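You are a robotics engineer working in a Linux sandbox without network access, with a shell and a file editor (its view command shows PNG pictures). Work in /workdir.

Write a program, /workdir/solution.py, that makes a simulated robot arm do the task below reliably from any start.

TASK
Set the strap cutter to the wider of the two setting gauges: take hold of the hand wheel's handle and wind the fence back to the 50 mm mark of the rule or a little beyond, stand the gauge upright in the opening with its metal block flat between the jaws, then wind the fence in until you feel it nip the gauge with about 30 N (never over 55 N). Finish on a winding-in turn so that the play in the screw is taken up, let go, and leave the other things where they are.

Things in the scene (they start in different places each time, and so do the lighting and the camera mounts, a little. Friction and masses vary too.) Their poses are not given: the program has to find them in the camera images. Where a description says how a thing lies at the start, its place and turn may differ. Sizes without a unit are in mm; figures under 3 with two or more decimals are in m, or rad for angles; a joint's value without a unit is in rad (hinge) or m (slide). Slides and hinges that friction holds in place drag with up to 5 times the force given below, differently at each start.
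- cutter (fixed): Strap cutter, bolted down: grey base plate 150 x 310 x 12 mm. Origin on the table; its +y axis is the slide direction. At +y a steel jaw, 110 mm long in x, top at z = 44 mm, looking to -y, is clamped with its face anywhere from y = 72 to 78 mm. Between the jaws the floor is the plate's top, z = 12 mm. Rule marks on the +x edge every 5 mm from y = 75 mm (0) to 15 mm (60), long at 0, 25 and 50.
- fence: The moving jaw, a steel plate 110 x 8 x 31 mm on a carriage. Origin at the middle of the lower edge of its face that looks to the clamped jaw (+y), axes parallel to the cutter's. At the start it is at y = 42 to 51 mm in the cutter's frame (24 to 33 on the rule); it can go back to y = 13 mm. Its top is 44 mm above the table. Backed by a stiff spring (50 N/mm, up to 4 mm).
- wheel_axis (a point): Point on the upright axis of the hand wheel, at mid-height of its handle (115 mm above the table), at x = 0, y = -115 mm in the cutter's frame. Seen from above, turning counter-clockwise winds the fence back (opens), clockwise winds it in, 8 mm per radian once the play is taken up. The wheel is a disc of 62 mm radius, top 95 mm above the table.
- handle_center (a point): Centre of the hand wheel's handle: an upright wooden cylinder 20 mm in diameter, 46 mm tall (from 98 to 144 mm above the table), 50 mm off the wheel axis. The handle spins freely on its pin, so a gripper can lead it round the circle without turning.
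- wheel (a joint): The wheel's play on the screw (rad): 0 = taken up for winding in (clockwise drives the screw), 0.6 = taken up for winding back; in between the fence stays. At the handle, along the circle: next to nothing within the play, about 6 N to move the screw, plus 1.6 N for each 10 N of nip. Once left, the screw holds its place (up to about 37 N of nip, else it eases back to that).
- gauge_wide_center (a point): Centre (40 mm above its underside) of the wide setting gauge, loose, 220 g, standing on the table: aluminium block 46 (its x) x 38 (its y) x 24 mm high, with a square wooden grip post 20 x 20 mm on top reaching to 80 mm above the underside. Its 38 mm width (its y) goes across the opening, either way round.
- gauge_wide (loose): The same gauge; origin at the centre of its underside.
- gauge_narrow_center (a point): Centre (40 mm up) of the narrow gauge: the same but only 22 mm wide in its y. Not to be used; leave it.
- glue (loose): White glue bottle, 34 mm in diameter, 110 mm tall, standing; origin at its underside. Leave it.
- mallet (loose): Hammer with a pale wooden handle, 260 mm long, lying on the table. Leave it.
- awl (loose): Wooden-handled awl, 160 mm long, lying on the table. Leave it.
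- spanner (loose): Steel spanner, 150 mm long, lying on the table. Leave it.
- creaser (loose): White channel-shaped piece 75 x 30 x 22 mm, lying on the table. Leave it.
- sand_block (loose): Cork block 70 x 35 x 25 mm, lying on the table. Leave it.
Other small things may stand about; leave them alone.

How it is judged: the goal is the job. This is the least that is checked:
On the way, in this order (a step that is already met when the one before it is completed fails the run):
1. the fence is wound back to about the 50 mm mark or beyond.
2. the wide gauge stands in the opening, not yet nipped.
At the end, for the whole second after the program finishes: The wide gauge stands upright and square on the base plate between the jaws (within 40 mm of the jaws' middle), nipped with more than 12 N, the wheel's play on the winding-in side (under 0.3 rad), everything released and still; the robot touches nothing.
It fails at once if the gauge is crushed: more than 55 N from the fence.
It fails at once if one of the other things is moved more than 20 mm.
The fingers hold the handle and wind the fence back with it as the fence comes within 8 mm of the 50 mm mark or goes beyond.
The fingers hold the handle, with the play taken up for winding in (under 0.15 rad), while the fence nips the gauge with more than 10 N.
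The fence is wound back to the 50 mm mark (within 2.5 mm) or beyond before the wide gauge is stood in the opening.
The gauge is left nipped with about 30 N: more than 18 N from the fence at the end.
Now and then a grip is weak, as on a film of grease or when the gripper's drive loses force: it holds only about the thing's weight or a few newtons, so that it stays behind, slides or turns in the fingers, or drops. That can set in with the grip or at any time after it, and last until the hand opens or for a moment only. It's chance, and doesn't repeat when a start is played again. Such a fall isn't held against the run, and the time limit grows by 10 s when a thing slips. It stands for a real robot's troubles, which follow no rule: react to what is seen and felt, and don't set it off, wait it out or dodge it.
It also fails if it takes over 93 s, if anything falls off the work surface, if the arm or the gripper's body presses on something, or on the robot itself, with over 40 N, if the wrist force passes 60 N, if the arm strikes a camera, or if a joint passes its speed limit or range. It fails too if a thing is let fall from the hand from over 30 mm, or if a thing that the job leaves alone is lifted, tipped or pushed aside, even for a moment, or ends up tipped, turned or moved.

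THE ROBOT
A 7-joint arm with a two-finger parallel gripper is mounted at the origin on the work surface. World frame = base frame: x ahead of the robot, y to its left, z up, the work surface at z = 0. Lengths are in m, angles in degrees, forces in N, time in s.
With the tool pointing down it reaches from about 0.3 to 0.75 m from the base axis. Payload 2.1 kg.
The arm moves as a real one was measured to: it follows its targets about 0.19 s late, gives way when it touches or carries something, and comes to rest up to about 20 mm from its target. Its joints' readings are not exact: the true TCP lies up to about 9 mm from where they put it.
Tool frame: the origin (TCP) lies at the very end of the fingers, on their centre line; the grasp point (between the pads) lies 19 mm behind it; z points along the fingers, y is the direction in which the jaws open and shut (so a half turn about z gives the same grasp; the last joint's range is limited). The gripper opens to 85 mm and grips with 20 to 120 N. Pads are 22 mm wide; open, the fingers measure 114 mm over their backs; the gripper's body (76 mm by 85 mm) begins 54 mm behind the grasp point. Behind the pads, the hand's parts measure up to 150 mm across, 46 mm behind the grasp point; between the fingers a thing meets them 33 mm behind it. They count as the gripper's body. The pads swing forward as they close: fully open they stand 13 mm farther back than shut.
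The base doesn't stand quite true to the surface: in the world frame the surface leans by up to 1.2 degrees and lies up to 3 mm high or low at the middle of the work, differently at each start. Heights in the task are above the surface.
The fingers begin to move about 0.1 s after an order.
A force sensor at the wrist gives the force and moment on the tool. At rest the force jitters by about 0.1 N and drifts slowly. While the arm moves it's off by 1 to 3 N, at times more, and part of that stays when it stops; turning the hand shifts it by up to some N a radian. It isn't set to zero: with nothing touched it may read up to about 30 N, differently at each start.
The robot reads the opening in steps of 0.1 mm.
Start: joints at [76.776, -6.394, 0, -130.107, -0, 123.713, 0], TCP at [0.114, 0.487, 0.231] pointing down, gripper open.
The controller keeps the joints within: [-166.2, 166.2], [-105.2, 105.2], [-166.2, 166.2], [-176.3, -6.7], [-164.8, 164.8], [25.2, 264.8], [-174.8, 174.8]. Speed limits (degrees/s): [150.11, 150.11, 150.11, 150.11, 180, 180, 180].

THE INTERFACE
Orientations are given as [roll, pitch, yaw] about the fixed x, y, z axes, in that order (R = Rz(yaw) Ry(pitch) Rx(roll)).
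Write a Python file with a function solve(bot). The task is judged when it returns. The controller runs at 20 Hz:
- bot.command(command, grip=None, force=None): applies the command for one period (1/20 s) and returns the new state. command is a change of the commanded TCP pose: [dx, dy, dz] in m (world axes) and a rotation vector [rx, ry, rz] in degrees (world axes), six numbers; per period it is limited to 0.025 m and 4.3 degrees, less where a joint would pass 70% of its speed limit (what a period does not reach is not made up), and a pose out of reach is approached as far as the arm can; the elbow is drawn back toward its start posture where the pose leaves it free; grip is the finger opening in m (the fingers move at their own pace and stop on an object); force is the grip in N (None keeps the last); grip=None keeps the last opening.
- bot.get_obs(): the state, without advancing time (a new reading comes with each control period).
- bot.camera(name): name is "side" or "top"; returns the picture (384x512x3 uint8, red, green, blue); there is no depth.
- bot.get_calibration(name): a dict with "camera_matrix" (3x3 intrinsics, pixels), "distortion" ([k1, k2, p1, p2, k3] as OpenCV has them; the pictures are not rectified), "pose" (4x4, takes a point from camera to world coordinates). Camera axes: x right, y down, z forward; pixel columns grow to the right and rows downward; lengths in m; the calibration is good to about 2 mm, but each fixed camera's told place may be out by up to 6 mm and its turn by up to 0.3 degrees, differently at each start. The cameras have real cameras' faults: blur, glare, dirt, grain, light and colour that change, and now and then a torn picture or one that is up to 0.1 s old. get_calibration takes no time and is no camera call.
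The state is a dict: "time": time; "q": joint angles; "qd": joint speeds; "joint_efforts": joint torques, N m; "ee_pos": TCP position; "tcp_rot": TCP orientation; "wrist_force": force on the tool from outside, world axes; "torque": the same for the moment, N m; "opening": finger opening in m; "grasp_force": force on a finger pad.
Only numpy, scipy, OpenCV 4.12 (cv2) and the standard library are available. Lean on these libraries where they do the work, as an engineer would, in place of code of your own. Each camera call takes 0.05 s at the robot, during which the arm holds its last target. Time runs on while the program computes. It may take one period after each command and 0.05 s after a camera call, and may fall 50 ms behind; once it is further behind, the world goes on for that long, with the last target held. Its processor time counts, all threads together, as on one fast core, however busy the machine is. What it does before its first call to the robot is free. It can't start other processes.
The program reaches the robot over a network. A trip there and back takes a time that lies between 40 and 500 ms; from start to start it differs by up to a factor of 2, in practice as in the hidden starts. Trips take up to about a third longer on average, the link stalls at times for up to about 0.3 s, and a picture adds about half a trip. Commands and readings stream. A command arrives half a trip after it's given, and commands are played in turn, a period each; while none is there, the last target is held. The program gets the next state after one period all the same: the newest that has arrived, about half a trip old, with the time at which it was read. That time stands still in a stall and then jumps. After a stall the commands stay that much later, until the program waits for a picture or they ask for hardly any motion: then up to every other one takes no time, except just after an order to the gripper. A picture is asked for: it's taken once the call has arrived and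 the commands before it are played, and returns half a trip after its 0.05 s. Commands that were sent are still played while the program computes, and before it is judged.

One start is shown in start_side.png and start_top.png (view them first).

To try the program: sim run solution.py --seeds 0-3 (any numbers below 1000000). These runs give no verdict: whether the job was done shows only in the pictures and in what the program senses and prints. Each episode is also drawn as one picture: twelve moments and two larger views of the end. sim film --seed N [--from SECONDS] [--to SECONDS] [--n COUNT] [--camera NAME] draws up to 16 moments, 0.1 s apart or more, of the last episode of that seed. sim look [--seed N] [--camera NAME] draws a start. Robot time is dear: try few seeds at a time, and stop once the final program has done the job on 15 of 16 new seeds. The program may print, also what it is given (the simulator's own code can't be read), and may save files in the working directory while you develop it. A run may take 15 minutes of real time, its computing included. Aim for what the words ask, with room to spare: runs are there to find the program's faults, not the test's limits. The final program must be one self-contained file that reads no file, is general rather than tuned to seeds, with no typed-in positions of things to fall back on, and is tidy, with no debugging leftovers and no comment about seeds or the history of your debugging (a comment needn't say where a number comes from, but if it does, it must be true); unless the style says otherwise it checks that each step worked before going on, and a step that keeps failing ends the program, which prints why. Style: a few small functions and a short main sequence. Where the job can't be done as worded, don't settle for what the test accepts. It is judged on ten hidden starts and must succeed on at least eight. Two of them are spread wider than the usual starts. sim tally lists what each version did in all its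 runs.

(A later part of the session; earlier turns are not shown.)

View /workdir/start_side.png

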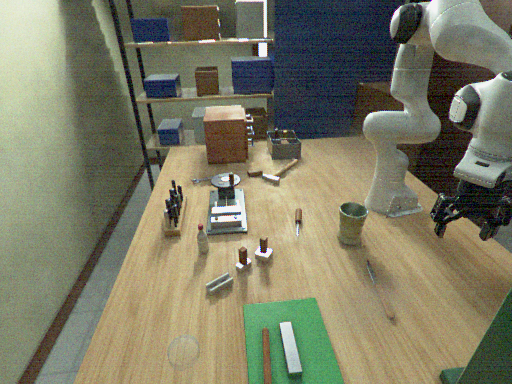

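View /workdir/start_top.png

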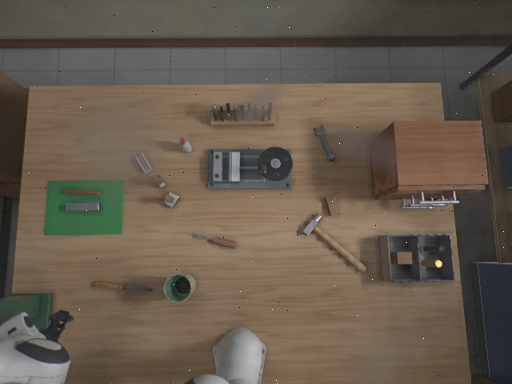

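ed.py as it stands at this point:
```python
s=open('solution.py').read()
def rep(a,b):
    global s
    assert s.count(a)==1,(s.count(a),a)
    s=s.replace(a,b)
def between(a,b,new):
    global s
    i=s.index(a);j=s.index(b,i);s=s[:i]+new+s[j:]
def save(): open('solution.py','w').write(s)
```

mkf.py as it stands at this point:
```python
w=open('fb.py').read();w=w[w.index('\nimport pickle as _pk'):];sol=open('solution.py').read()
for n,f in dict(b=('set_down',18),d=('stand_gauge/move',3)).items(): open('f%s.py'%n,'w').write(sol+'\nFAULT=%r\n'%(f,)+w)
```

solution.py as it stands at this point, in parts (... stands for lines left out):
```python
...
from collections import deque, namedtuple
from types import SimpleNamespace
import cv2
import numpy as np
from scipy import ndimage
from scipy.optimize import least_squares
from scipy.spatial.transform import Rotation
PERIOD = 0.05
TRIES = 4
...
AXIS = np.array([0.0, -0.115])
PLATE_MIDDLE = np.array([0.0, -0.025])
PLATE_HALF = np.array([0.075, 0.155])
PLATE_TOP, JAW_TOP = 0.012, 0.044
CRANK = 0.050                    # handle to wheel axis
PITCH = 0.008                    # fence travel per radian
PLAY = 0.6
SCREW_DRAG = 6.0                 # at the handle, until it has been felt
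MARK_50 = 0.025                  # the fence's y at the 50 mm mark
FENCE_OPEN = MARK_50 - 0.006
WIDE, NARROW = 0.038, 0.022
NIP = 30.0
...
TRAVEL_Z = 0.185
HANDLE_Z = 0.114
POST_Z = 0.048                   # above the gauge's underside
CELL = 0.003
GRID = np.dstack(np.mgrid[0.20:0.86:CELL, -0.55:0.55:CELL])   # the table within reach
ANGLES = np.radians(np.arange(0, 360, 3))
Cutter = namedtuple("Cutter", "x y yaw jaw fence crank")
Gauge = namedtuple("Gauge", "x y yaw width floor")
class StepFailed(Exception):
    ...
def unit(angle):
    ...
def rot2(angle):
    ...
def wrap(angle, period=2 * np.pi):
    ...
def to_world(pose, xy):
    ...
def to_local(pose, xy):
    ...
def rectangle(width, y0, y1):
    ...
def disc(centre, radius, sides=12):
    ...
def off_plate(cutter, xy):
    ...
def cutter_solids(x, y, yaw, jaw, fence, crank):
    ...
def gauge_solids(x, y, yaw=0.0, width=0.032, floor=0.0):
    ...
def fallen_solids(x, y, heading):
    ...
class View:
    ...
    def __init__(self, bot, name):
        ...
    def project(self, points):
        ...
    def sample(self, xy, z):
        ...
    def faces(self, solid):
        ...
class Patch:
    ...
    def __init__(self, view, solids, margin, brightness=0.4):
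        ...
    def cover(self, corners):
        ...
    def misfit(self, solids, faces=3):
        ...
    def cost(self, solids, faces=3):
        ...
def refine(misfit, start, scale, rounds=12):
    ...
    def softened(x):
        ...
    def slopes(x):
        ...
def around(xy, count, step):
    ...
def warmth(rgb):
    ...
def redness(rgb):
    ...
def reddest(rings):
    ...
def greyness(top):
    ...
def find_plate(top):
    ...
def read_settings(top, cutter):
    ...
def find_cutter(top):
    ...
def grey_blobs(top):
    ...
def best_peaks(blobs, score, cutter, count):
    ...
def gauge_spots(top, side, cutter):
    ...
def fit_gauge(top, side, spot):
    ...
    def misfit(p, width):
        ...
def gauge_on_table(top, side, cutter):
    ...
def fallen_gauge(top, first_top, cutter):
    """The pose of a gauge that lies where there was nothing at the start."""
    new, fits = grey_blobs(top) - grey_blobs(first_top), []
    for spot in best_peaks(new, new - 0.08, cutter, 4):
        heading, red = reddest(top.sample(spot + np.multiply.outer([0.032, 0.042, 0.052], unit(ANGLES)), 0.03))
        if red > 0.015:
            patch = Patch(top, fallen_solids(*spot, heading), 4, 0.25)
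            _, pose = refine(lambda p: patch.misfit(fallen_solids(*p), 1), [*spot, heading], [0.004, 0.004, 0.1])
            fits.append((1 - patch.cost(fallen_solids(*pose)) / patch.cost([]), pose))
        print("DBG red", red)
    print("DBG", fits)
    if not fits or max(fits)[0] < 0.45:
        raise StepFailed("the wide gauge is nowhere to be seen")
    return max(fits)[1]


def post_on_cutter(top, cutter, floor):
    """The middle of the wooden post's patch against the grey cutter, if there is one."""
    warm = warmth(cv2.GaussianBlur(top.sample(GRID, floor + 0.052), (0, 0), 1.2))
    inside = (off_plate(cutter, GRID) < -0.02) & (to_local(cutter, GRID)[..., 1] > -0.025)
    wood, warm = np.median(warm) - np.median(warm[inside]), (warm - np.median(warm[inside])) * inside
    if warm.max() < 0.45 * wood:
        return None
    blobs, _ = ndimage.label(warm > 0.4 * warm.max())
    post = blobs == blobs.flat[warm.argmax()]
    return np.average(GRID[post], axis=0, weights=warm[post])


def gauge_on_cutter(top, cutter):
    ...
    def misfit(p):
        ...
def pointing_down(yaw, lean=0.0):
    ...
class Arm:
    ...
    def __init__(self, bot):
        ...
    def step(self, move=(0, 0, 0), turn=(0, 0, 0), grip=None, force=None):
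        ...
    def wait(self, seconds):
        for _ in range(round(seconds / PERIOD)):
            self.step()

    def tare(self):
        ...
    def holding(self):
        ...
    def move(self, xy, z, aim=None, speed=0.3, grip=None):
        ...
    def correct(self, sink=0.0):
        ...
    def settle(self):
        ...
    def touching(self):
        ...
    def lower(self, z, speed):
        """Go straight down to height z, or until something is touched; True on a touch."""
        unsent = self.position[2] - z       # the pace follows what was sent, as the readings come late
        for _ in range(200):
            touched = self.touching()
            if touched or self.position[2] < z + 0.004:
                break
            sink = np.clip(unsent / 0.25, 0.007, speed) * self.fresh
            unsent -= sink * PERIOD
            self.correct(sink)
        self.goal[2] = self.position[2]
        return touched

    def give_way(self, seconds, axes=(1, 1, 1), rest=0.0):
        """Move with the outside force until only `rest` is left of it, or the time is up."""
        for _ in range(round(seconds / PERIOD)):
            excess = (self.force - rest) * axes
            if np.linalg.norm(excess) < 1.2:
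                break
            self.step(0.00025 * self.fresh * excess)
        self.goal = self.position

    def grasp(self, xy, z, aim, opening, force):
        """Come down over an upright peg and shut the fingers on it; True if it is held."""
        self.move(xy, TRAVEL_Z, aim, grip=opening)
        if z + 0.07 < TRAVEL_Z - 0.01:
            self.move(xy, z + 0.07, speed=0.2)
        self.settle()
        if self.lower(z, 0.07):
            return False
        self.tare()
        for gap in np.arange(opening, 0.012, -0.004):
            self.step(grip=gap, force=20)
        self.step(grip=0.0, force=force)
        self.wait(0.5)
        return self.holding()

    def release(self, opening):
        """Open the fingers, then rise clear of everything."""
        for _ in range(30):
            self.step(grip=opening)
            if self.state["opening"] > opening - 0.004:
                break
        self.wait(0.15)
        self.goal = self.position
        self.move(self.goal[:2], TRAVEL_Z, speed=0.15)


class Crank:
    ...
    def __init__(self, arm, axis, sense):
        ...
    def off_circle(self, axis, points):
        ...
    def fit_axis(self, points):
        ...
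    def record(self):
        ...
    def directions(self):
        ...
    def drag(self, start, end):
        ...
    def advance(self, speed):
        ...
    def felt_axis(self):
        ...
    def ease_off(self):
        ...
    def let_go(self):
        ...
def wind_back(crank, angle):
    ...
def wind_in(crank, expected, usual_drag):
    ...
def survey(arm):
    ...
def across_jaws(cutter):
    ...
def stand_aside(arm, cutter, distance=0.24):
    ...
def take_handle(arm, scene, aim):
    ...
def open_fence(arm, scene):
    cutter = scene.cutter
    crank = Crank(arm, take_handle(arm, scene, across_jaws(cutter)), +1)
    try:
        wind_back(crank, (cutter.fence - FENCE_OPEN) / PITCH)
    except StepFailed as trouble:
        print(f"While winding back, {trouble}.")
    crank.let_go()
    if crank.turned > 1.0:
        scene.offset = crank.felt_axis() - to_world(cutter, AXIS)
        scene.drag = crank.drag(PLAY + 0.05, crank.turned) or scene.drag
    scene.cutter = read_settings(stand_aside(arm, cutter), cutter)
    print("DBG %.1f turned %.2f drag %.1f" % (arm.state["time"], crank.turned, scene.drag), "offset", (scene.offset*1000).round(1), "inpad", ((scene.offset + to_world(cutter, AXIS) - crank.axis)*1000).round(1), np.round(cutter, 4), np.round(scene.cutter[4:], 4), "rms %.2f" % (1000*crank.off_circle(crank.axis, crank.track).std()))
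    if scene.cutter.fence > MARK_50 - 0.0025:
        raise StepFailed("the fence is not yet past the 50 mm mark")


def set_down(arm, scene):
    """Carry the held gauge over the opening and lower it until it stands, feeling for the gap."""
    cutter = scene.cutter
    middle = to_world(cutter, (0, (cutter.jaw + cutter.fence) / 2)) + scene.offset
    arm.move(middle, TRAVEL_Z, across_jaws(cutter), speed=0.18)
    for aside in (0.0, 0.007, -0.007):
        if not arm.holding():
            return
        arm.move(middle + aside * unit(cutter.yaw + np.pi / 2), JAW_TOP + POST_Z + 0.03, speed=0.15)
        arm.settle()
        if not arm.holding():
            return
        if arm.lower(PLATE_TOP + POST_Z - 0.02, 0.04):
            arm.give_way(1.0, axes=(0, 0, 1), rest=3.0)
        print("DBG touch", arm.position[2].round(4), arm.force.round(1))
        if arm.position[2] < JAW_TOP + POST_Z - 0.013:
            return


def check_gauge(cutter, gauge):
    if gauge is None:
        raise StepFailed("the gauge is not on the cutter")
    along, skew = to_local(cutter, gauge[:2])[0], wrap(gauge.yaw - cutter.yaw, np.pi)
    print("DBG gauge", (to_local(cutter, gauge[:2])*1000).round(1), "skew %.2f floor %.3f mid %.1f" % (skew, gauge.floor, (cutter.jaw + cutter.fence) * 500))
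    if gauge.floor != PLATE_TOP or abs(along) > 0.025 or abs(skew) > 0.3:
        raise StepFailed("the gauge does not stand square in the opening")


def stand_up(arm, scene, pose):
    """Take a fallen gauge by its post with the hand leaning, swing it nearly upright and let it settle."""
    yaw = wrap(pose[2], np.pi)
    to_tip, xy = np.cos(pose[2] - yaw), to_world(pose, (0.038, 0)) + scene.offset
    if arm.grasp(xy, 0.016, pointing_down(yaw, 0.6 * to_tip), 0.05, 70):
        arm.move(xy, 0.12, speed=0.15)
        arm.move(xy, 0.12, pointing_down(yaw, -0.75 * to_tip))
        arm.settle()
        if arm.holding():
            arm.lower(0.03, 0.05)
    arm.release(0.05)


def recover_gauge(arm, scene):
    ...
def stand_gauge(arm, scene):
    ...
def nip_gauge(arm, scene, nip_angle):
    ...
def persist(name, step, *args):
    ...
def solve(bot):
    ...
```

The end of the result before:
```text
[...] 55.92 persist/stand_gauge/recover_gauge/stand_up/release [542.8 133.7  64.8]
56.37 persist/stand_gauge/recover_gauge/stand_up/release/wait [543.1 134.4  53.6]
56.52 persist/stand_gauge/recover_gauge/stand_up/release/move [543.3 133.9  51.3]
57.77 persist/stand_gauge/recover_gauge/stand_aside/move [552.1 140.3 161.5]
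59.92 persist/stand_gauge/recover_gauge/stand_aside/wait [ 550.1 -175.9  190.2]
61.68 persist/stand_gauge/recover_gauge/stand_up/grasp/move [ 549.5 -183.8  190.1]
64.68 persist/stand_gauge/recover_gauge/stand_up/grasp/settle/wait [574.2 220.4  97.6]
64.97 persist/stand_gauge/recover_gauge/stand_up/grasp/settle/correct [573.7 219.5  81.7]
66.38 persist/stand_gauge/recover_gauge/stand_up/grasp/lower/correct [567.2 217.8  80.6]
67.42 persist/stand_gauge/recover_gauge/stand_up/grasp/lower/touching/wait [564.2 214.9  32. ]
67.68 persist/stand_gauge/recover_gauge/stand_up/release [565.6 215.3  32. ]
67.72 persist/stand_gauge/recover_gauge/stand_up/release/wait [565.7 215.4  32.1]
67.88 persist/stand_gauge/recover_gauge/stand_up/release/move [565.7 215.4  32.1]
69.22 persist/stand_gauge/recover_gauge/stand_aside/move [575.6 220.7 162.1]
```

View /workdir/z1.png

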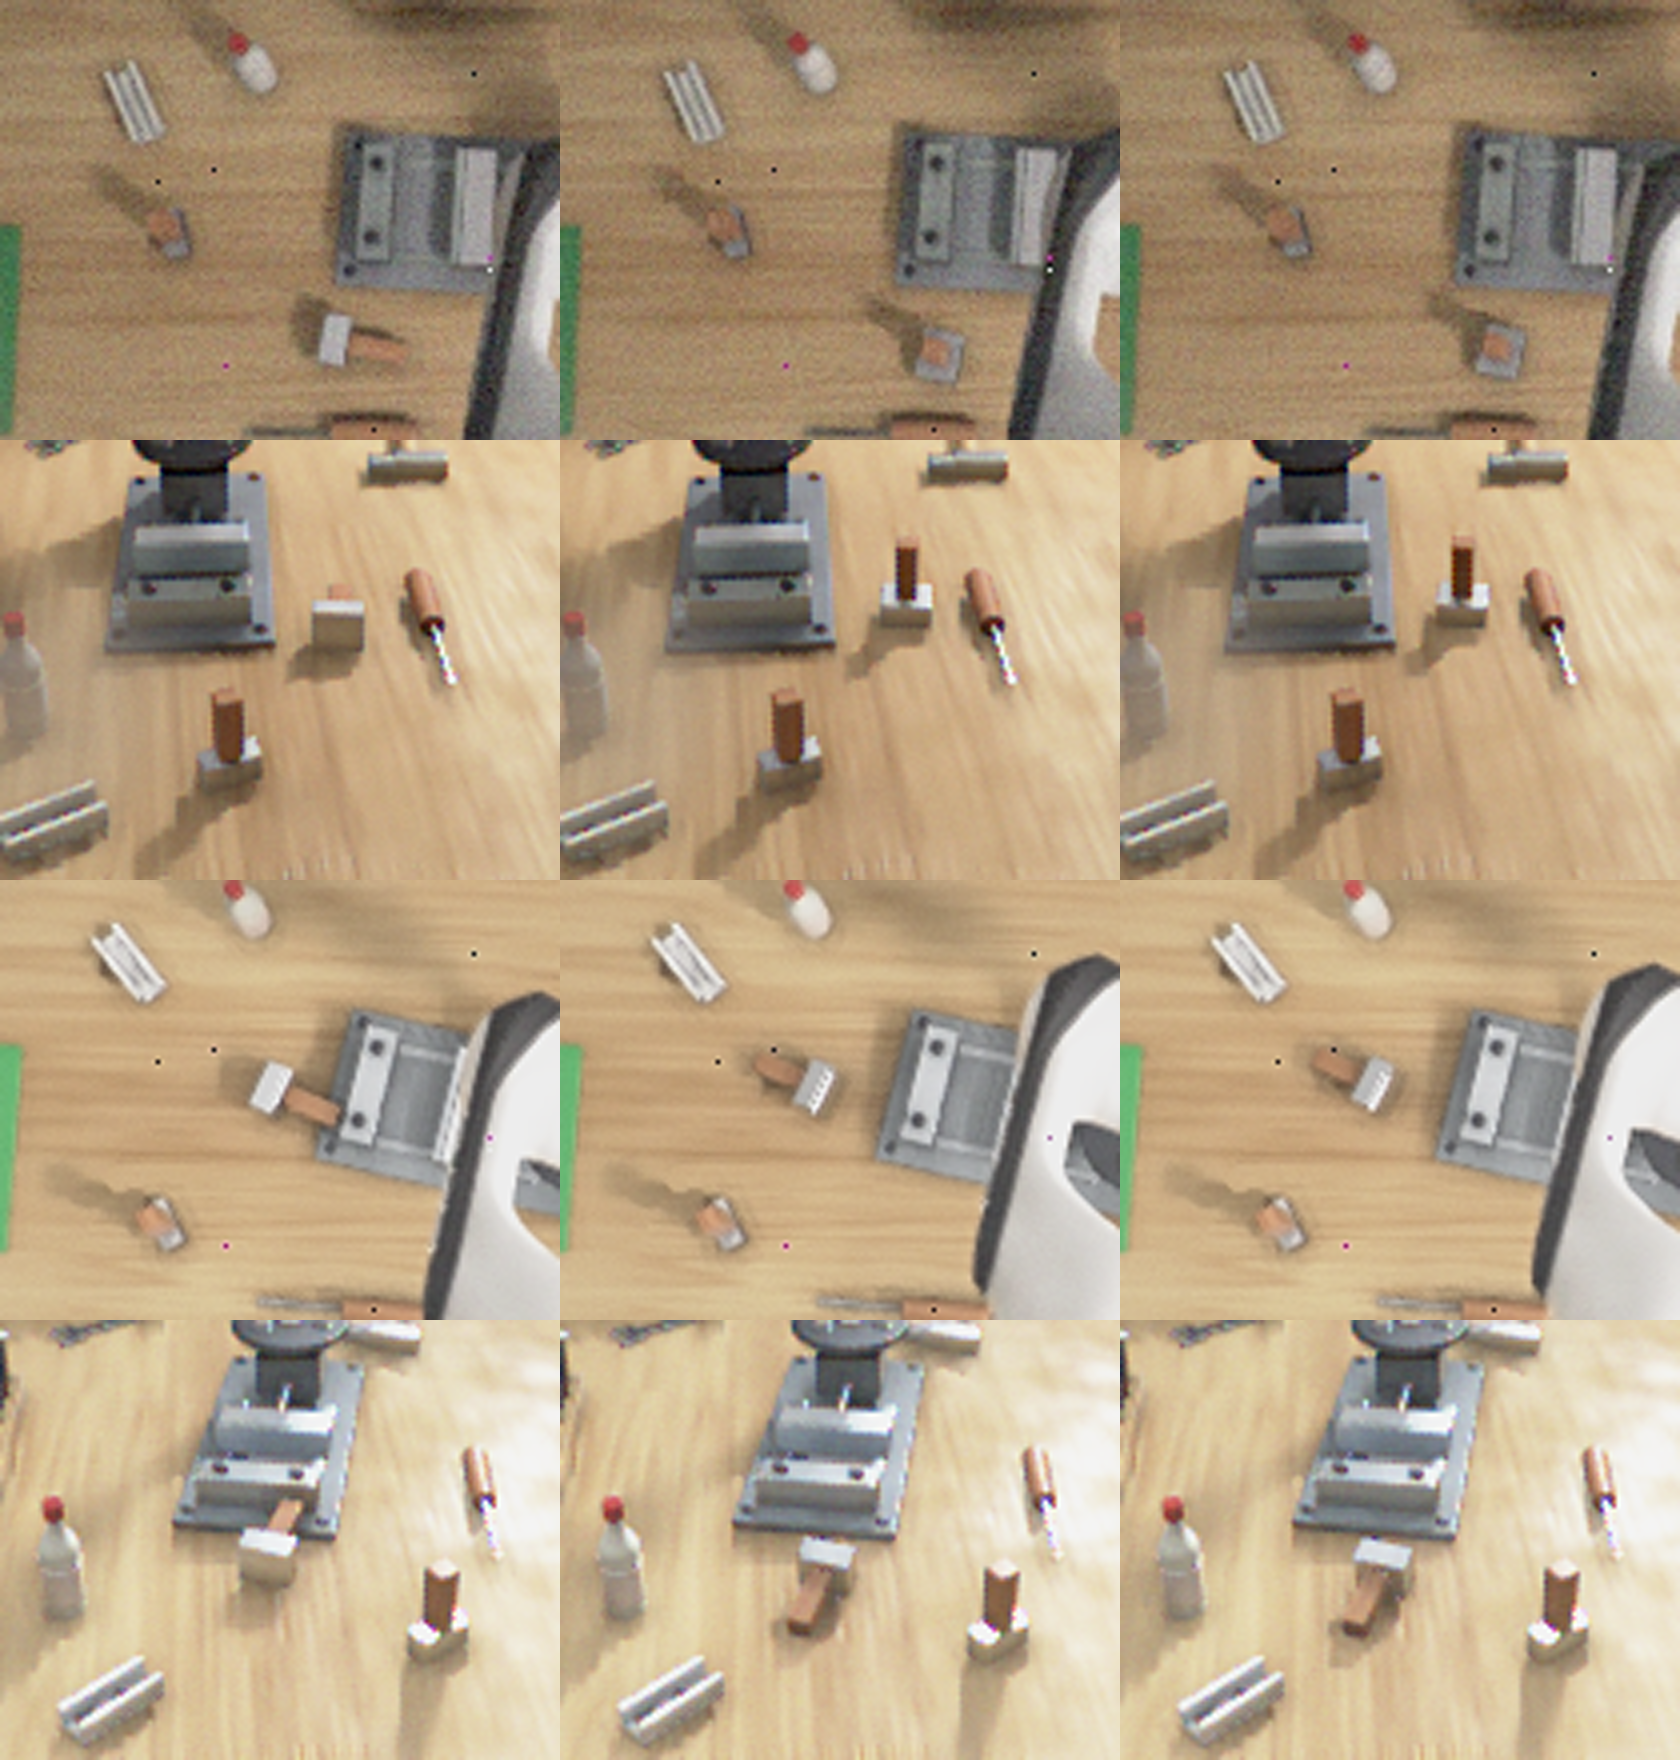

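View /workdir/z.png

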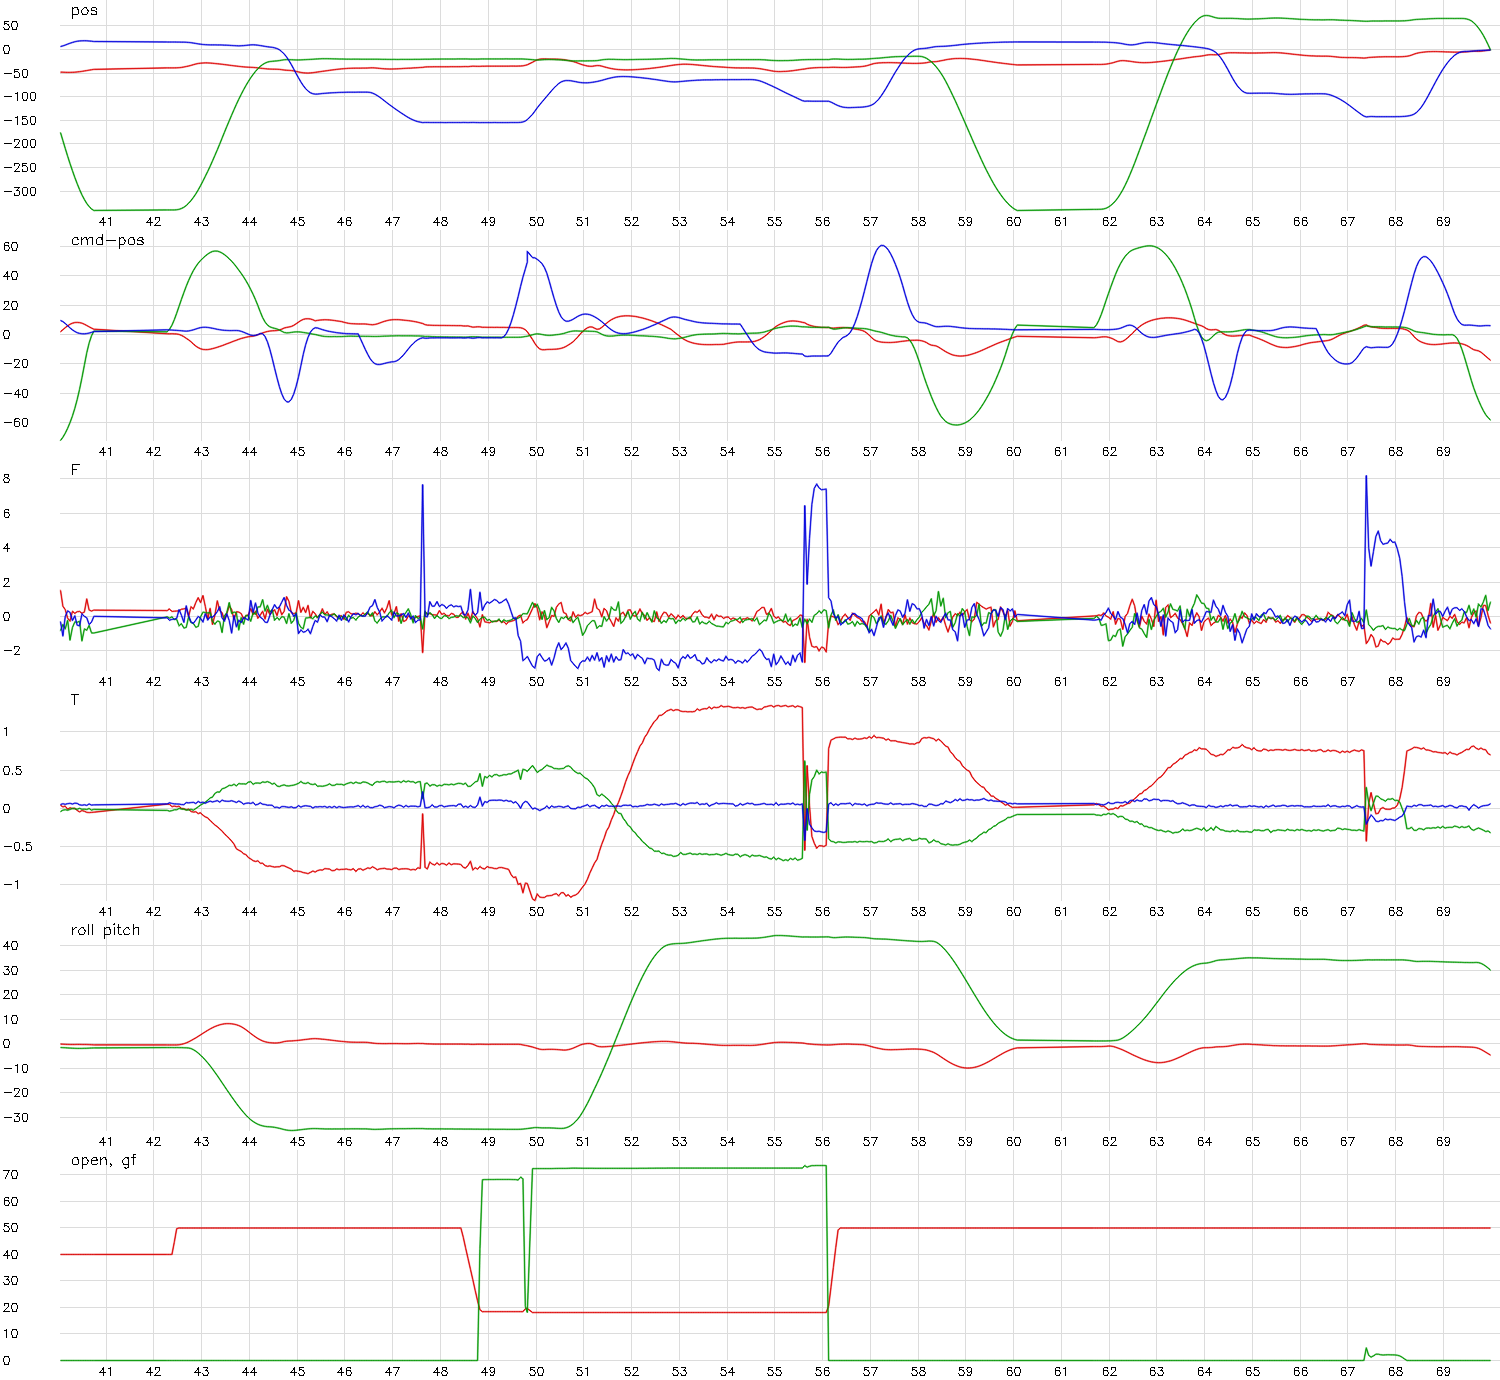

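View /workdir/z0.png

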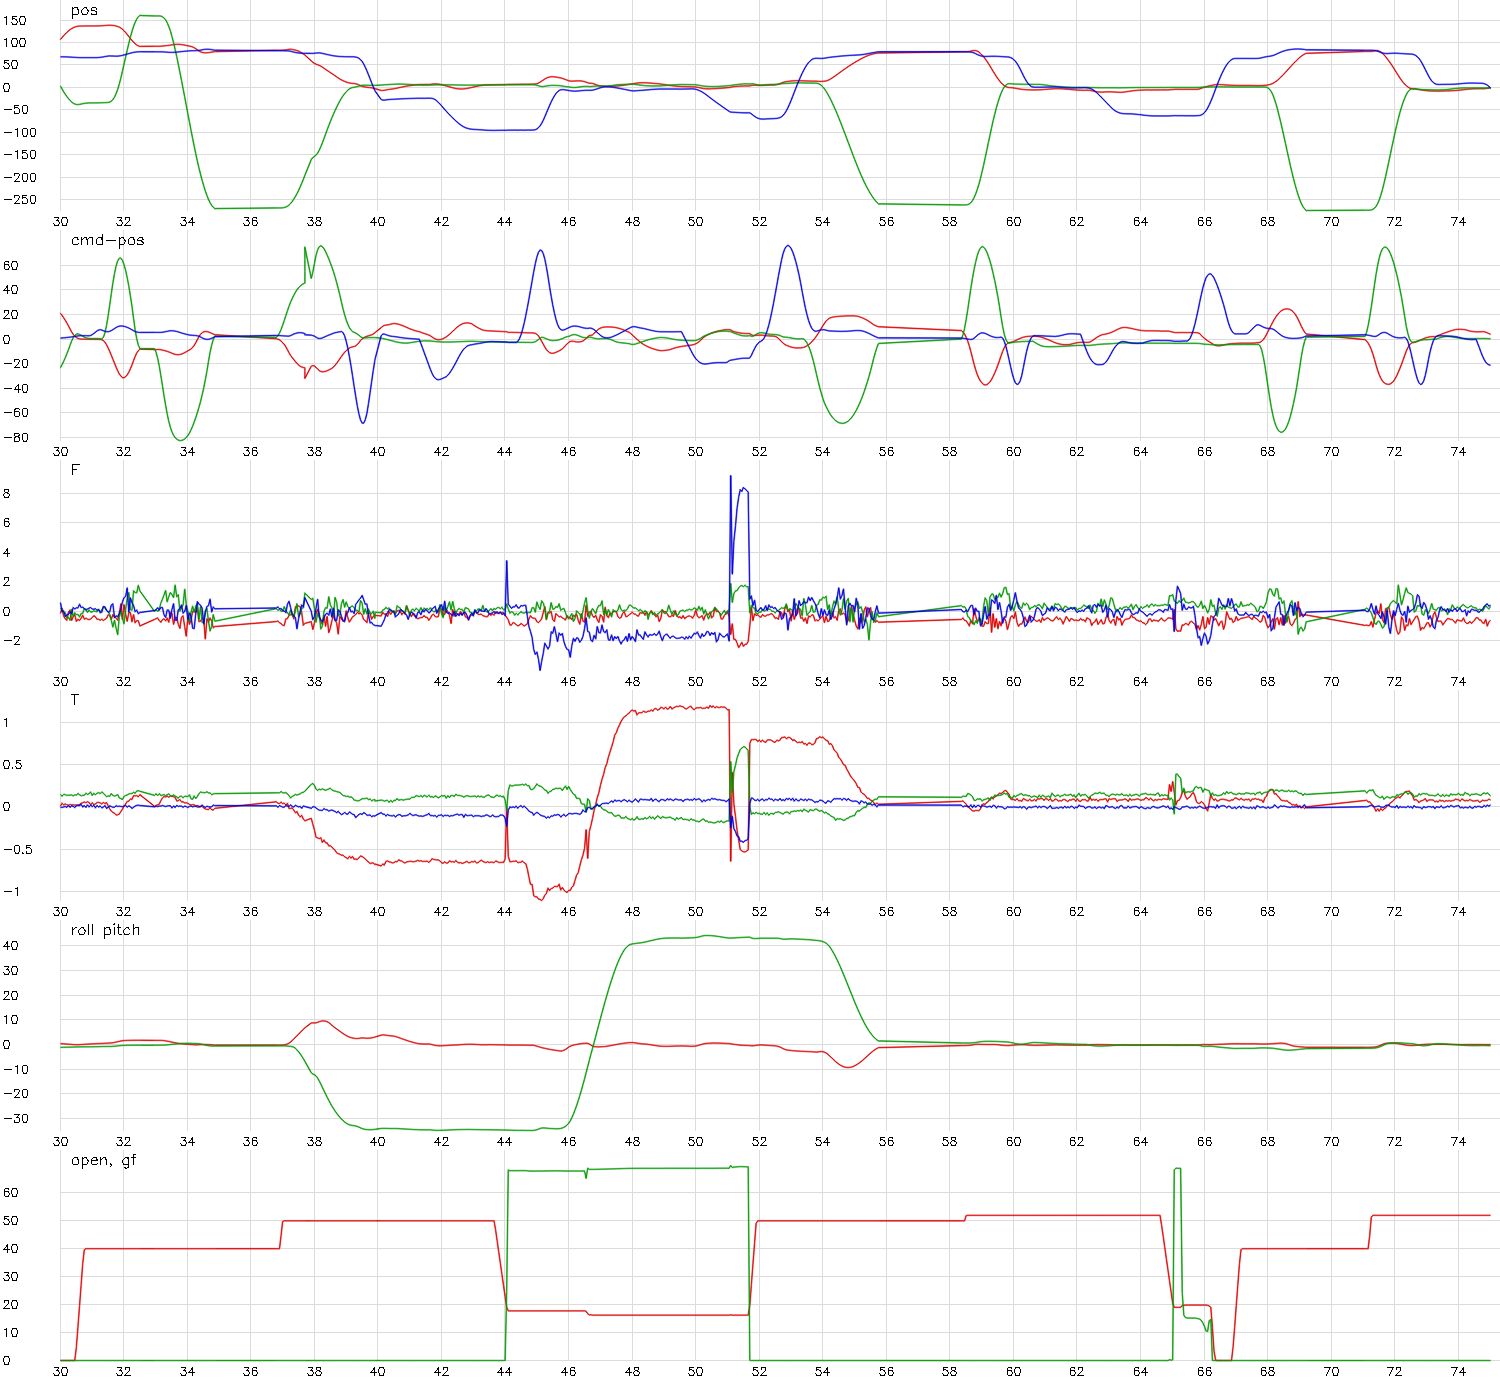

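```bash
cd /workdir; python3 - <<'E'
import ed
from ed import *
between("    to_tip, xy = np.cos","        arm.settle()\n        if arm.holding():\n            arm.lower(0.03",'''    to_tip, post = np.cos(pose[2] - yaw), to_world(pose, (0.044, 0)) + scene.offset
    if arm.grasp(post, 0.016, pointing_down(yaw, 0.6 * to_tip), 0.06, 70):
        arm.move(post, 0.12, speed=0.15)
        arm.move(pose[:2] + scene.offset, 0.11, pointing_down(yaw, -0.75 * to_tip))
''')
rep('''        if arm.lower(PLATE_TOP + POST_Z - 0.02, 0.04):
            arm.give_way(1.0, axes=(0, 0, 1), rest=3.0)
''','''        arm.lower(PLATE_TOP + POST_Z - 0.02, 0.04)
''')
rep('''        self.goal[2] = self.position[2]
''','''        if touched:
            self.give_way(1.0, axes=(0, 0, 1), rest=3.0)
        self.goal[2] = self.position[2]
''')
between("        for gap in np.arange(opening","    def release(",'''        self.close(opening, force)
        if self.holding() and self.state["grasp_force"] < force / 2:
            print("The grip feels weak; gripping again.")
            self.open(0.036)
            self.close(0.036, force)
        return self.holding()

    def close(self, opening, force):
        """Shut the fingers gently from an opening, then grip."""
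        for gap in np.arange(opening, 0.012, -0.004):
            self.step(grip=gap, force=20)
        self.step(grip=0.0, force=force)
        self.wait(0.5)

    def open(self, opening):
        for _ in range(30):
            self.step(grip=opening)
            if self.state["opening"] > opening - 0.004:
                break
        self.wait(0.15)

''')
between('''        for _ in range(30):
            self.step(grip=opening)
            if self.state["opening"] > opening - 0.004:
                break
        self.wait(0.15)
        self.goal''',"        self.goal = self.position\n        self.move","        self.open(opening)\n")
rep('''        for _ in range(round(seconds / PERIOD)):
            self.step()
''','''        """Hold still until the readings have moved on by so many seconds, stalls or not."""
        for _ in range(round(seconds / PERIOD)):
            self.step()
            while not self.fresh:
                self.step()
''')
rep("(to_local(cutter, GRID)[..., 1] > -0.025)","(np.abs(to_local(cutter, GRID)[..., 1] - 0.035) < 0.06)")
rep('''        raise StepFailed("the fence is not yet past the 50 mm mark")
''','''        raise StepFailed("the fence is not yet past the 50 mm mark")
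    print(f"The fence is seen at {50 + 1000 * (MARK_50 - scene.cutter.fence):.0f} mm on the rule.")
''')
rep('''        raise StepFailed("the gauge does not stand square in the opening")
''','''        raise StepFailed("the gauge does not stand square in the opening")
    print(f"The gauge stands {1000 * abs(along):.0f} mm from the jaws' middle, "
          f"{np.degrees(abs(skew)):.0f} degrees off square.")
''')
rep("max(fits)[0] < 0.45","max(fits)[0] < 0.48")
ed.s=''.join(l for l in ed.s.splitlines(True) if 'DBG' not in l)
save()
E
python3 mkf.py; sim run fb.py --seeds 20; sim run solution.py --seeds 100-103
```

```text
seed 20: stopped at 93.01 s: out of time (93.01 s, 3.8 s of it while the program computed)
  peaks (forces smoothed over 0.04 s; joint_speed as a share of its limit): {'wrist_N': 10.32, 'joint_speed': 0.44}
  printed:
    The fence is seen at 55 mm on the rule.
    INJECT 30.3833
    Trying to stand the gauge in the opening: the gauge is not on the cutter.
    The gauge stands 2 mm from the jaws' middle, 4 degrees off square.
    LOG 833928
seed 20 drawn, picture: /workdir/pics/film_47_20.png
1 run
seed 100: ran (55.7 s, 1.54 s of it while the program computed)
  peaks (forces smoothed over 0.04 s; joint_speed as a share of its limit): {'wrist_N': 10.7, 'joint_speed': 0.32}
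  printed:
    The fence is seen at 56 mm on the rule.
    The gauge stands 13 mm from the jaws' middle, 4 degrees off square.
    Done: the wide gauge is nipped with about 29 N.
seed 101: ran (59.77 s, 1.38 s of it while the program computed)
  peaks (forces smoothed over 0.04 s; joint_speed as a share of its limit): {'wrist_N': 10.8, 'joint_speed': 0.31}
  printed:
    The fence is seen at 55 mm on the rule.
    The gauge stands 7 mm from the jaws' middle, 1 degrees off square.
    Done: the wide gauge is nipped with about 30 N.
seed 102: ran (59.83 s, 1.5 s of it while the program computed)
  peaks (forces smoothed over 0.04 s; joint_speed as a share of its limit): {'wrist_N': 10.86, 'joint_speed': 0.39}
  printed:
    The fence is seen at 56 mm on the rule.
    The gauge stands 0 mm from the jaws' middle, 2 degrees off square.
    Done: the wide gauge is nipped with about 29 N.
seed 103: ran (57.8 s, 1.49 s of it while the program computed)
  peaks (forces smoothed over 0.04 s; joint_speed as a share of its limit): {'wrist_N': 10.7, 'joint_speed': 0.34}
  printed:
    The fence is seen at 55 mm on the rule.
    The grip feels weak; gripping again.
    The gauge stands 9 mm from the jaws' middle, 1 degrees off square.
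    Done: the wide gauge is nipped with about 29 N.
seed 100 drawn, picture: /workdir/pics/film_51_100.png
seed 101 drawn, picture: /workdir/pics/film_51_101.png
seed 102 drawn, picture: /workdir/pics/film_51_102.png
seed 103 drawn, picture: /workdir/pics/film_51_103.png
4 run
```

```bash
cd /workdir; python3 plot.py 833928 28 95 | grep -vE "tare|wait"; wc -l solution.py; awk 'length>115' solution.py; sed -n '/--- moving/,$p' solution.py
```

```text
28.28 persist/stand_gauge/move [473.  261.1  51.3]
29.53 persist/stand_gauge/set_down/move [477.3 260.2 165.3]
32.03 persist/stand_gauge/release/open [624.3 -91.9 180.8]
32.63 persist/stand_gauge/release/move [630.2 -93.2 179.9]
33.03 persist/stand_gauge/stand_aside/move [630.8 -92.8 181.4]
34.69 persist/stand_gauge/recover_gauge/stand_aside/move [552.9 105.3 195. ]
38.61 persist/stand_gauge/recover_gauge/stand_up/grasp/move [ 549.5 -318.8  194.6]
41.86 persist/stand_gauge/recover_gauge/stand_up/grasp/settle/correct [603.5 184.7  85.7]
42.71 persist/stand_gauge/recover_gauge/stand_up/grasp/lower/correct [606.3 189.8  86.7]
44.96 persist/stand_gauge/recover_gauge/stand_up/grasp/close [603.4 188.4  17.2]
46.11 persist/stand_gauge/recover_gauge/stand_up/move [604.2 189.1  18.1]
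49.66 persist/stand_gauge/recover_gauge/stand_up/settle/correct [603.  143.8  96.6]
50.96 persist/stand_gauge/recover_gauge/stand_up/lower/correct [599.1 144.3  97.8]
52.26 persist/stand_gauge/recover_gauge/stand_up/lower/give_way [596.1 147.   61.9]
52.66 persist/stand_gauge/recover_gauge/stand_up/release/open [597.4 147.2  62.1]
53.21 persist/stand_gauge/recover_gauge/stand_up/release/move [598.8 146.8  60. ]
54.41 persist/stand_gauge/recover_gauge/stand_aside/move [614.7 149.1 169.8]
58.59 persist/stand_gauge/grasp/move [ 557.5 -316.5  191.3]
61.44 persist/stand_gauge/grasp/settle/correct [595.8 126.1 113.4]
62.99 persist/stand_gauge/grasp/lower/correct [589.8 125.7 112.3]
65.34 persist/stand_gauge/grasp/close [591.7 126.8  49.7]
66.39 persist/stand_gauge/move [592.6 127.1  50.2]
67.64 persist/stand_gauge/set_down/move [602.8 128.5 160.3]
70.29 persist/stand_gauge/set_down/settle/correct [633.  -91.1 112. ]
71.79 persist/stand_gauge/set_down/lower/correct [627.3 -92.6 110.4]
73.59 persist/stand_gauge/set_down/lower/give_way [628.  -92.7  65.8]
74.04 persist/stand_gauge/release/open [628.4 -93.   65.9]
74.49 persist/stand_gauge/release/move [628.6 -92.6  64.1]
75.64 persist/stand_gauge/stand_aside/move [641.1 -93.8 170.6]
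77.51 persist/nip_gauge/take_handle/grasp/move [560.  101.9 191.6]
79.46 persist/nip_gauge/take_handle/grasp/settle/correct [ 681.9 -278.4  179.8]
81.06 persist/nip_gauge/take_handle/grasp/lower/correct [ 679.6 -271.8  179.2]
83.46 persist/nip_gauge/take_handle/grasp/close [ 678.1 -272.4  115.4]
84.96 persist/nip_gauge/wind_in/advance [ 679.  -275.   115.8]
775 solution.py
# ---------------------------------------------------------------- moving

def pointing_down(yaw, lean=0.0):
    """The hand's attitude; with a positive lean its body tips toward the direction `yaw`."""
    return Rotation.from_euler("xyz", [np.pi, lean, yaw])


class Arm:
    """Moves the hand and reads the wrist sensor against its last zero."""

    def __init__(self, bot):
        self.bot, self.state = bot, bot.get_obs()
        self.recent, self.zero, self.fresh = deque(maxlen=6), np.zeros(6), True
        self.step()
        self.goal, self.aim = self.position, pointing_down(np.radians(self.state["tcp_rot"][2]))

    def step(self, move=(0, 0, 0), turn=(0, 0, 0), grip=None, force=None):
        state = self.bot.command([*move, *np.degrees(turn)], grip, force)
        self.fresh, self.state = state["time"] > self.state["time"], state
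        self.position = np.array(state["ee_pos"])
        self.attitude = Rotation.from_euler("xyz", state["tcp_rot"], degrees=True)
        self.recent.append(np.concatenate([state["wrist_force"], state["torque"]]))
        self.force, self.torque = np.split(self.recent[-1] - self.zero, 2)

    def wait(self, seconds):
        """Hold still until the readings have moved on by so many seconds, stalls or not."""
        for _ in range(round(seconds / PERIOD)):
            self.step()
            while not self.fresh:
                self.step()

    def tare(self):
        self.wait(0.3)
        self.zero = np.mean(self.recent, axis=0)
        self.step()

    def holding(self):
        """Whether the fingers are shut on something as thick as the handle or the post."""
        return 0.0155 < self.state["opening"] < 0.023

    def move(self, xy, z, aim=None, speed=0.3, grip=None):
        """Shift the target smoothly in a straight line, turning to the attitude `aim` on the way."""
        aim = self.aim if aim is None else aim
        shift, turn = np.array([*xy, z]) - self.goal, (aim * self.aim.inv()).as_rotvec()
        seconds = 0.35 + max(np.linalg.norm(shift) / speed, np.linalg.norm(turn * [1.4, 1.4, 1.05]))
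        time = np.linspace(0, 1, round(seconds / PERIOD) + 1)
        for share in np.diff(time ** 2 * (3 - 2 * time)):
            self.step(shift * share, turn * share, grip)
        self.goal, self.aim = self.goal + shift, aim

    def correct(self, sink=0.0):
        """One period of steering over the goal while sinking at the given speed; True once over it."""
        error = (self.goal - self.position)[:2]
        twist = (self.aim * self.attitude.inv()).as_rotvec()
        move = np.append(0.11 * np.clip(error, -0.02, 0.02), -sink * PERIOD)
        self.step(self.fresh * move, self.fresh * 0.06 * twist)
        return np.linalg.norm(error) < 0.0025 and np.linalg.norm(twist) < 0.03

    def settle(self):
        self.wait(0.3)
        for _ in range(40):
            if self.correct():
                break
        self.tare()

    def touching(self):
        """Whether something pushes up on the hand, and still does after a short stop."""
        if self.force[2] < 4:
            return False
        self.wait(0.25)
        return self.force[2] > 2

    def lower(self, z, speed):
        """Go straight down to height z, or until something is touched; True on a touch."""
        unsent = self.position[2] - z       # the pace follows what was sent, as the readings come late
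        for _ in range(200):
            touched = self.touching()
            if touched or self.position[2] < z + 0.004:
                break
            sink = np.clip(unsent / 0.25, 0.007, speed) * self.fresh
            unsent -= sink * PERIOD
            self.correct(sink)
        if touched:
            self.give_way(1.0, axes=(0, 0, 1), rest=3.0)
        self.goal[2] = self.position[2]
        return touched

    def give_way(self, seconds, axes=(1, 1, 1), rest=0.0):
        """Move with the outside force until only `rest` is left of it, or the time is up."""
        for _ in range(round(seconds / PERIOD)):
            excess = (self.force - rest) * axes
            if np.linalg.norm(excess) < 1.2:
                break
            self.step(0.00025 * self.fresh * excess)
        self.goal = self.position

    def grasp(self, xy, z, aim, opening, force):
        """Come down over an upright peg and shut the fingers on it; True if it is held."""
        self.move(xy, TRAVEL_Z, aim, grip=opening)
        if z + 0.07 < TRAVEL_Z - 0.01:
            self.move(xy, z + 0.07, speed=0.2)
        self.settle()
        if self.lower(z, 0.07):
            return False
        self.tare()
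        self.close(opening, force)
        if self.holding() and self.state["grasp_force"] < force / 2:
            print("The grip feels weak; gripping again.")
            self.open(0.036)
            self.close(0.036, force)
        return self.holding()

    def close(self, opening, force):
        """Shut the fingers gently from an opening, then grip."""
        for gap in np.arange(opening, 0.012, -0.004):
            self.step(grip=gap, force=20)
        self.step(grip=0.0, force=force)
        self.wait(0.5)

    def open(self, opening):
        for _ in range(30):
            self.step(grip=opening)
            if self.state["opening"] > opening - 0.004:
                break
        self.wait(0.15)

    def release(self, opening):
        """Open the fingers, then rise clear of everything."""
        self.open(opening)
        self.goal = self.position
        self.move(self.goal[:2], TRAVEL_Z, speed=0.15)


class Crank:
    """Leads the held handle round (sense +1 winds back, -1 winds in), learning its circle.

    The arm is a soft spring, so its target runs ahead of the handle. That lead is turned with the
    wheel to keep it along the circle, and forces across the circle are given way to.
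    """

    def __init__(self, arm, axis, sense):
        self.arm, self.sense, self.guess, self.axis = arm, sense, axis, axis
        self.target = self.last = arm.position[:2]
        self.track, self.loads, self.twists = [self.last], [0.0], []
        self.turns, self.turned, self.load = np.zeros(1), 0.0, 0.0

    def off_circle(self, axis, points):
        return np.linalg.norm(np.asarray(points) - axis, axis=-1) - CRANK

    def fit_axis(self, points):
        return least_squares(lambda axis: np.append(self.off_circle(axis, points), 0.15 * (axis - self.guess)),
                             self.axis, method="lm", max_nfev=12).x

    def record(self):
        """Note the place and the forces after each millimetre, and fit the axis anew."""
        arm, here = self.arm, self.arm.position[:2]
        if np.linalg.norm(here - self.track[-1]) > 0.001:
            self.track.append(here)
            self.loads.append(self.load)
            force, torque = arm.attitude.inv().apply([arm.force, arm.torque])
            self.twists.append((force[1], torque[2]))
            self.axis = self.fit_axis(np.array(self.track))
        spokes = np.array(self.track + [here]) - self.axis
        angles = self.sense * np.unwrap(np.arctan2(spokes[:, 1], spokes[:, 0]))
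        self.turns, self.turned = angles[:-1] - angles[0], angles[-1] - angles[0]

    def directions(self):
        spoke = self.arm.position[:2] - self.axis
        outward = spoke / np.linalg.norm(spoke)
        return outward, self.sense * np.array([-outward[1], outward[0]])

    def drag(self, start, end):
        """The usual push on the handle over a stretch of the turn; None if too little of it is done."""
        loads = np.array(self.loads)[(self.turns > start) & (self.turns < end)]
        return np.median(loads) if len(loads) >= 5 else None

    def advance(self, speed):
        """Lead the handle on for one period, and check that it still follows."""
        arm, here = self.arm, self.arm.position[:2]
        outward, ahead = self.directions()
        swing = rot2(self.sense * (here - self.last) @ ahead / CRANK) - np.eye(2)
        move = speed * PERIOD * ahead + 0.00012 * (arm.force[:2] @ outward) * outward
        move = arm.fresh * move + swing @ (self.target - here)
        self.target, self.last = self.target + move, here
        arm.step([*move, 0.00008 * arm.fresh * arm.force[2]])
        self.load += 0.5 * (-arm.force[:2] @ self.directions()[1] - self.load)
        self.record()
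        drag = self.drag(PLAY + 0.05, self.turned - 0.1)
        strayed = self.turned > 0.1 and abs(self.off_circle(self.axis, self.track[-1])) > 0.003
        slack = drag is not None and max(self.loads[-3:]) < 0.5 * drag
        if strayed or slack or not arm.holding():
            raise StepFailed("the handle slipped in the fingers")
        if np.linalg.norm(arm.force) > 46 or np.linalg.norm(self.target - here) > 0.14:
            raise StepFailed("the wheel does not turn")

    def felt_axis(self):
        """The wheel axis for a centred grip: a handle off the pads' middle twists the wrist."""
        sound = slice(-8)       # the last stretch may hold a slip
        push, twist = np.transpose(self.twists[sound])
        off_middle = np.clip(push @ twist / (push @ push + 100), -0.012, 0.012)
        return self.fit_axis(self.track[sound]) + off_middle * self.arm.aim.as_matrix()[:2, 0]

    def ease_off(self):
        """Take nearly all the push off the handle, so that nothing springs. Returns the angle lost."""
        start, ahead = self.arm.position[:2], self.directions()[1]
        if np.linalg.norm(self.arm.force) > 3:
            self.arm.give_way(3.0, rest=np.append(-1.0 * ahead, 0))
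        return (start - self.arm.position[:2]) @ ahead / CRANK

    def let_go(self):
        self.ease_off()
        self.arm.release(0.06)


def wind_back(crank, angle):
    """Turn the screw back by an angle, counted from where the play is felt to end."""
    left = angle
    while left > 0.04:
        crank.advance(np.clip(left * CRANK / 0.6, 0.008, 0.04))
        drag, play = crank.drag(PLAY + 0.05, crank.turned), PLAY
        if drag is not None:
            play = min(crank.turns[np.argmax(np.array(crank.loads) > 0.7 * drag)], PLAY)
            if crank.load > drag + 8:      # the fence's end stop
                break
        left = play + angle - crank.turned


def wind_in(crank, expected, usual_drag):
    """Turn until the push has risen above the screw's drag by what the nip takes. Returns the nip."""
    rise, wanted, held = 0.0, NIP * PITCH / CRANK, 0
    while held < 5:
        pace = np.interp(expected - crank.turned, [0.2, 0.6], [0.010, 0.028])
        crank.advance(np.interp(rise / wanted, [0.2, 0.45, 0.95, 1.0], [pace, 0.007, 0.0015, 0.0]))
        drag = crank.drag(max(PLAY + 0.05, crank.turned - 0.45), crank.turned - 0.12) or usual_drag
        rise = crank.load - drag
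        held = held + crank.arm.fresh if rise > 0.95 * wanted else 0
        if crank.turned > expected + 0.9:
            raise StepFailed("the fence went past the gauge's width without nipping it")
    if crank.turned < expected - 0.55:
        raise StepFailed("the fence met something before it reached the gauge's width")
    return rise * CRANK / PITCH


# ---------------------------------------------------------------- the steps

def survey(arm):
    """Find the cutter and the wide gauge. `offset` takes places in the top view to the arm's."""
    top, side = View(arm.bot, "top"), View(arm.bot, "side")
    cutter = find_cutter(top)
    gauge, from_side = gauge_on_table(top, side, cutter)
    if gauge is None:
        raise StepFailed("the wide gauge is nowhere to be seen")
    offset = np.array([np.clip((from_side[0] - gauge.x) / 2, -0.008, 0.008), 0.0])
    return SimpleNamespace(cutter=cutter, gauge=gauge, offset=offset, drag=SCREW_DRAG, first_top=top)


def across_jaws(cutter):
    """The attitude in which the fingers shut along the cutter's slide."""
    return pointing_down(wrap(cutter.yaw, np.pi))


def stand_aside(arm, cutter, distance=0.24):
    """Take the arm out from under the top camera and look."""
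    arm.move((min(cutter.x, 0.55), cutter.y + distance), TRAVEL_Z + 0.01, across_jaws(cutter))
    arm.wait(0.2)
    return View(arm.bot, "top")


def take_handle(arm, scene, aim):
    """Grip the handle, feeling to either side if it is missed. Returns the wheel axis."""
    cutter = scene.cutter
    for aside in (0.0, 0.015, -0.015):
        axis = to_world(cutter, AXIS) + scene.offset + aside * aim.as_matrix()[:2, 0]
        if arm.grasp(axis + CRANK * unit(cutter.yaw + cutter.crank), HANDLE_Z, aim, 0.085, 80):
            return axis
        arm.release(0.085)
    raise StepFailed("the fingers did not find the handle")


def open_fence(arm, scene):
    cutter = scene.cutter
    crank = Crank(arm, take_handle(arm, scene, across_jaws(cutter)), +1)
    try:
        wind_back(crank, (cutter.fence - FENCE_OPEN) / PITCH)
    except StepFailed as trouble:
        print(f"While winding back, {trouble}.")
    crank.let_go()
    if crank.turned > 1.0:
        scene.offset = crank.felt_axis() - to_world(cutter, AXIS)
        scene.drag = crank.drag(PLAY + 0.05, crank.turned) or scene.drag
    scene.cutter = read_settings(stand_aside(arm, cutter), cutter)
    if scene.cutter.fence > MARK_50 - 0.0025:
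        raise StepFailed("the fence is not yet past the 50 mm mark")
    print(f"The fence is seen at {50 + 1000 * (MARK_50 - scene.cutter.fence):.0f} mm on the rule.")


def set_down(arm, scene):
    """Carry the held gauge over the opening and lower it until it stands, feeling for the gap."""
    cutter = scene.cutter
    middle = to_world(cutter, (0, (cutter.jaw + cutter.fence) / 2)) + scene.offset
    arm.move(middle, TRAVEL_Z, across_jaws(cutter), speed=0.18)
    for aside in (0.0, 0.007, -0.007):
        if not arm.holding():
            return
        arm.move(middle + aside * unit(cutter.yaw + np.pi / 2), JAW_TOP + POST_Z + 0.03, speed=0.15)
        arm.settle()
        if not arm.holding():
            return
        arm.lower(PLATE_TOP + POST_Z - 0.02, 0.04)
        if arm.position[2] < JAW_TOP + POST_Z - 0.013:
            return


def check_gauge(cutter, gauge):
    if gauge is None:
        raise StepFailed("the gauge is not on the cutter")
    along, skew = to_local(cutter, gauge[:2])[0], wrap(gauge.yaw - cutter.yaw, np.pi)
    if gauge.floor != PLATE_TOP or abs(along) > 0.025 or abs(skew) > 0.3:
        raise StepFailed("the gauge does not stand square in the opening")
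    print(f"The gauge stands {1000 * abs(along):.0f} mm from the jaws' middle, "
          f"{np.degrees(abs(skew)):.0f} degrees off square.")


def stand_up(arm, scene, pose):
    """Take a fallen gauge by its post with the hand leaning, swing it nearly upright and let it settle."""
    yaw = wrap(pose[2], np.pi)
    to_tip, post = np.cos(pose[2] - yaw), to_world(pose, (0.044, 0)) + scene.offset
    if arm.grasp(post, 0.016, pointing_down(yaw, 0.6 * to_tip), 0.06, 70):
        arm.move(post, 0.12, speed=0.15)
        arm.move(pose[:2] + scene.offset, 0.11, pointing_down(yaw, -0.75 * to_tip))
        arm.settle()
        if arm.holding():
            arm.lower(0.03, 0.05)
    arm.release(0.05)


def recover_gauge(arm, scene):
    """Find the gauge on the table again, and stand it up if it has fallen over."""
    for _ in range(3):
        top = stand_aside(arm, scene.cutter, -0.18)
        gauge, _ = gauge_on_table(top, View(arm.bot, "side"), scene.cutter)
        if gauge is not None:
            return gauge
        stand_up(arm, scene, fallen_gauge(top, scene.first_top, scene.cutter))
    raise StepFailed("the fallen gauge would not stand up")


def stand_gauge(arm, scene):
    cutter, gauge, scene.gauge = scene.cutter, scene.gauge or recover_gauge(arm, scene), None
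    aim = pointing_down(wrap(cutter.yaw, np.pi) + wrap(gauge.yaw - cutter.yaw, np.pi))
    if arm.grasp(gauge[:2] + scene.offset, gauge.floor + POST_Z, aim, 0.052, 70):
        arm.move(arm.goal[:2], TRAVEL_Z, speed=0.15)
    if not arm.holding():
        arm.release(0.04)
        raise StepFailed("the gauge did not come up with the hand")
    set_down(arm, scene)
    arm.release(0.04)
    scene.gauge = gauge_on_cutter(stand_aside(arm, cutter), cutter)
    check_gauge(cutter, scene.gauge)


def nip_gauge(arm, scene, nip_angle):
    """Wind in to the nip, which is expected with the handle at `nip_angle` (counted unwrapped)."""
    cutter = scene.cutter
    aim = pointing_down(wrap(cutter.yaw + nip_angle, np.pi))    # at the nip a pad pushes flat on the handle
    crank = Crank(arm, take_handle(arm, scene, aim), -1)
    try:
        nip = wind_in(crank, cutter.crank - nip_angle, scene.drag)
        if crank.ease_off() > 0.12:
            raise StepFailed("the wheel turned back within its play")
    except StepFailed:
        crank.let_go()
        felt, seen = cutter.crank - crank.turned, read_settings(stand_aside(arm, cutter), cutter).crank
        scene.cutter = cutter._replace(crank=felt + wrap(seen - felt))
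        raise
    crank.let_go()
    return nip


def persist(name, step, *args):
    for _ in range(TRIES):
        try:
            return step(*args)
        except StepFailed as trouble:
            print(f"Trying to {name}: {trouble}.")
    raise StepFailed(f"could not {name} in {TRIES} tries")


def solve(bot):
    arm = Arm(bot)
    try:
        scene = persist("find the cutter and the gauge", survey, arm)
        persist("wind the fence back", open_fence, arm, scene)
        persist("stand the gauge in the opening", stand_gauge, arm, scene)
        cutter = scene.cutter
        nip_angle = cutter.crank - PLAY - (cutter.jaw - WIDE - cutter.fence) / PITCH
        nip = persist("nip the gauge", nip_gauge, arm, scene, nip_angle)
        print(f"Done: the wide gauge is nipped with about {nip:.0f} N.")
    except StepFailed as trouble:
        print(f"Stopped: {trouble}.")
```

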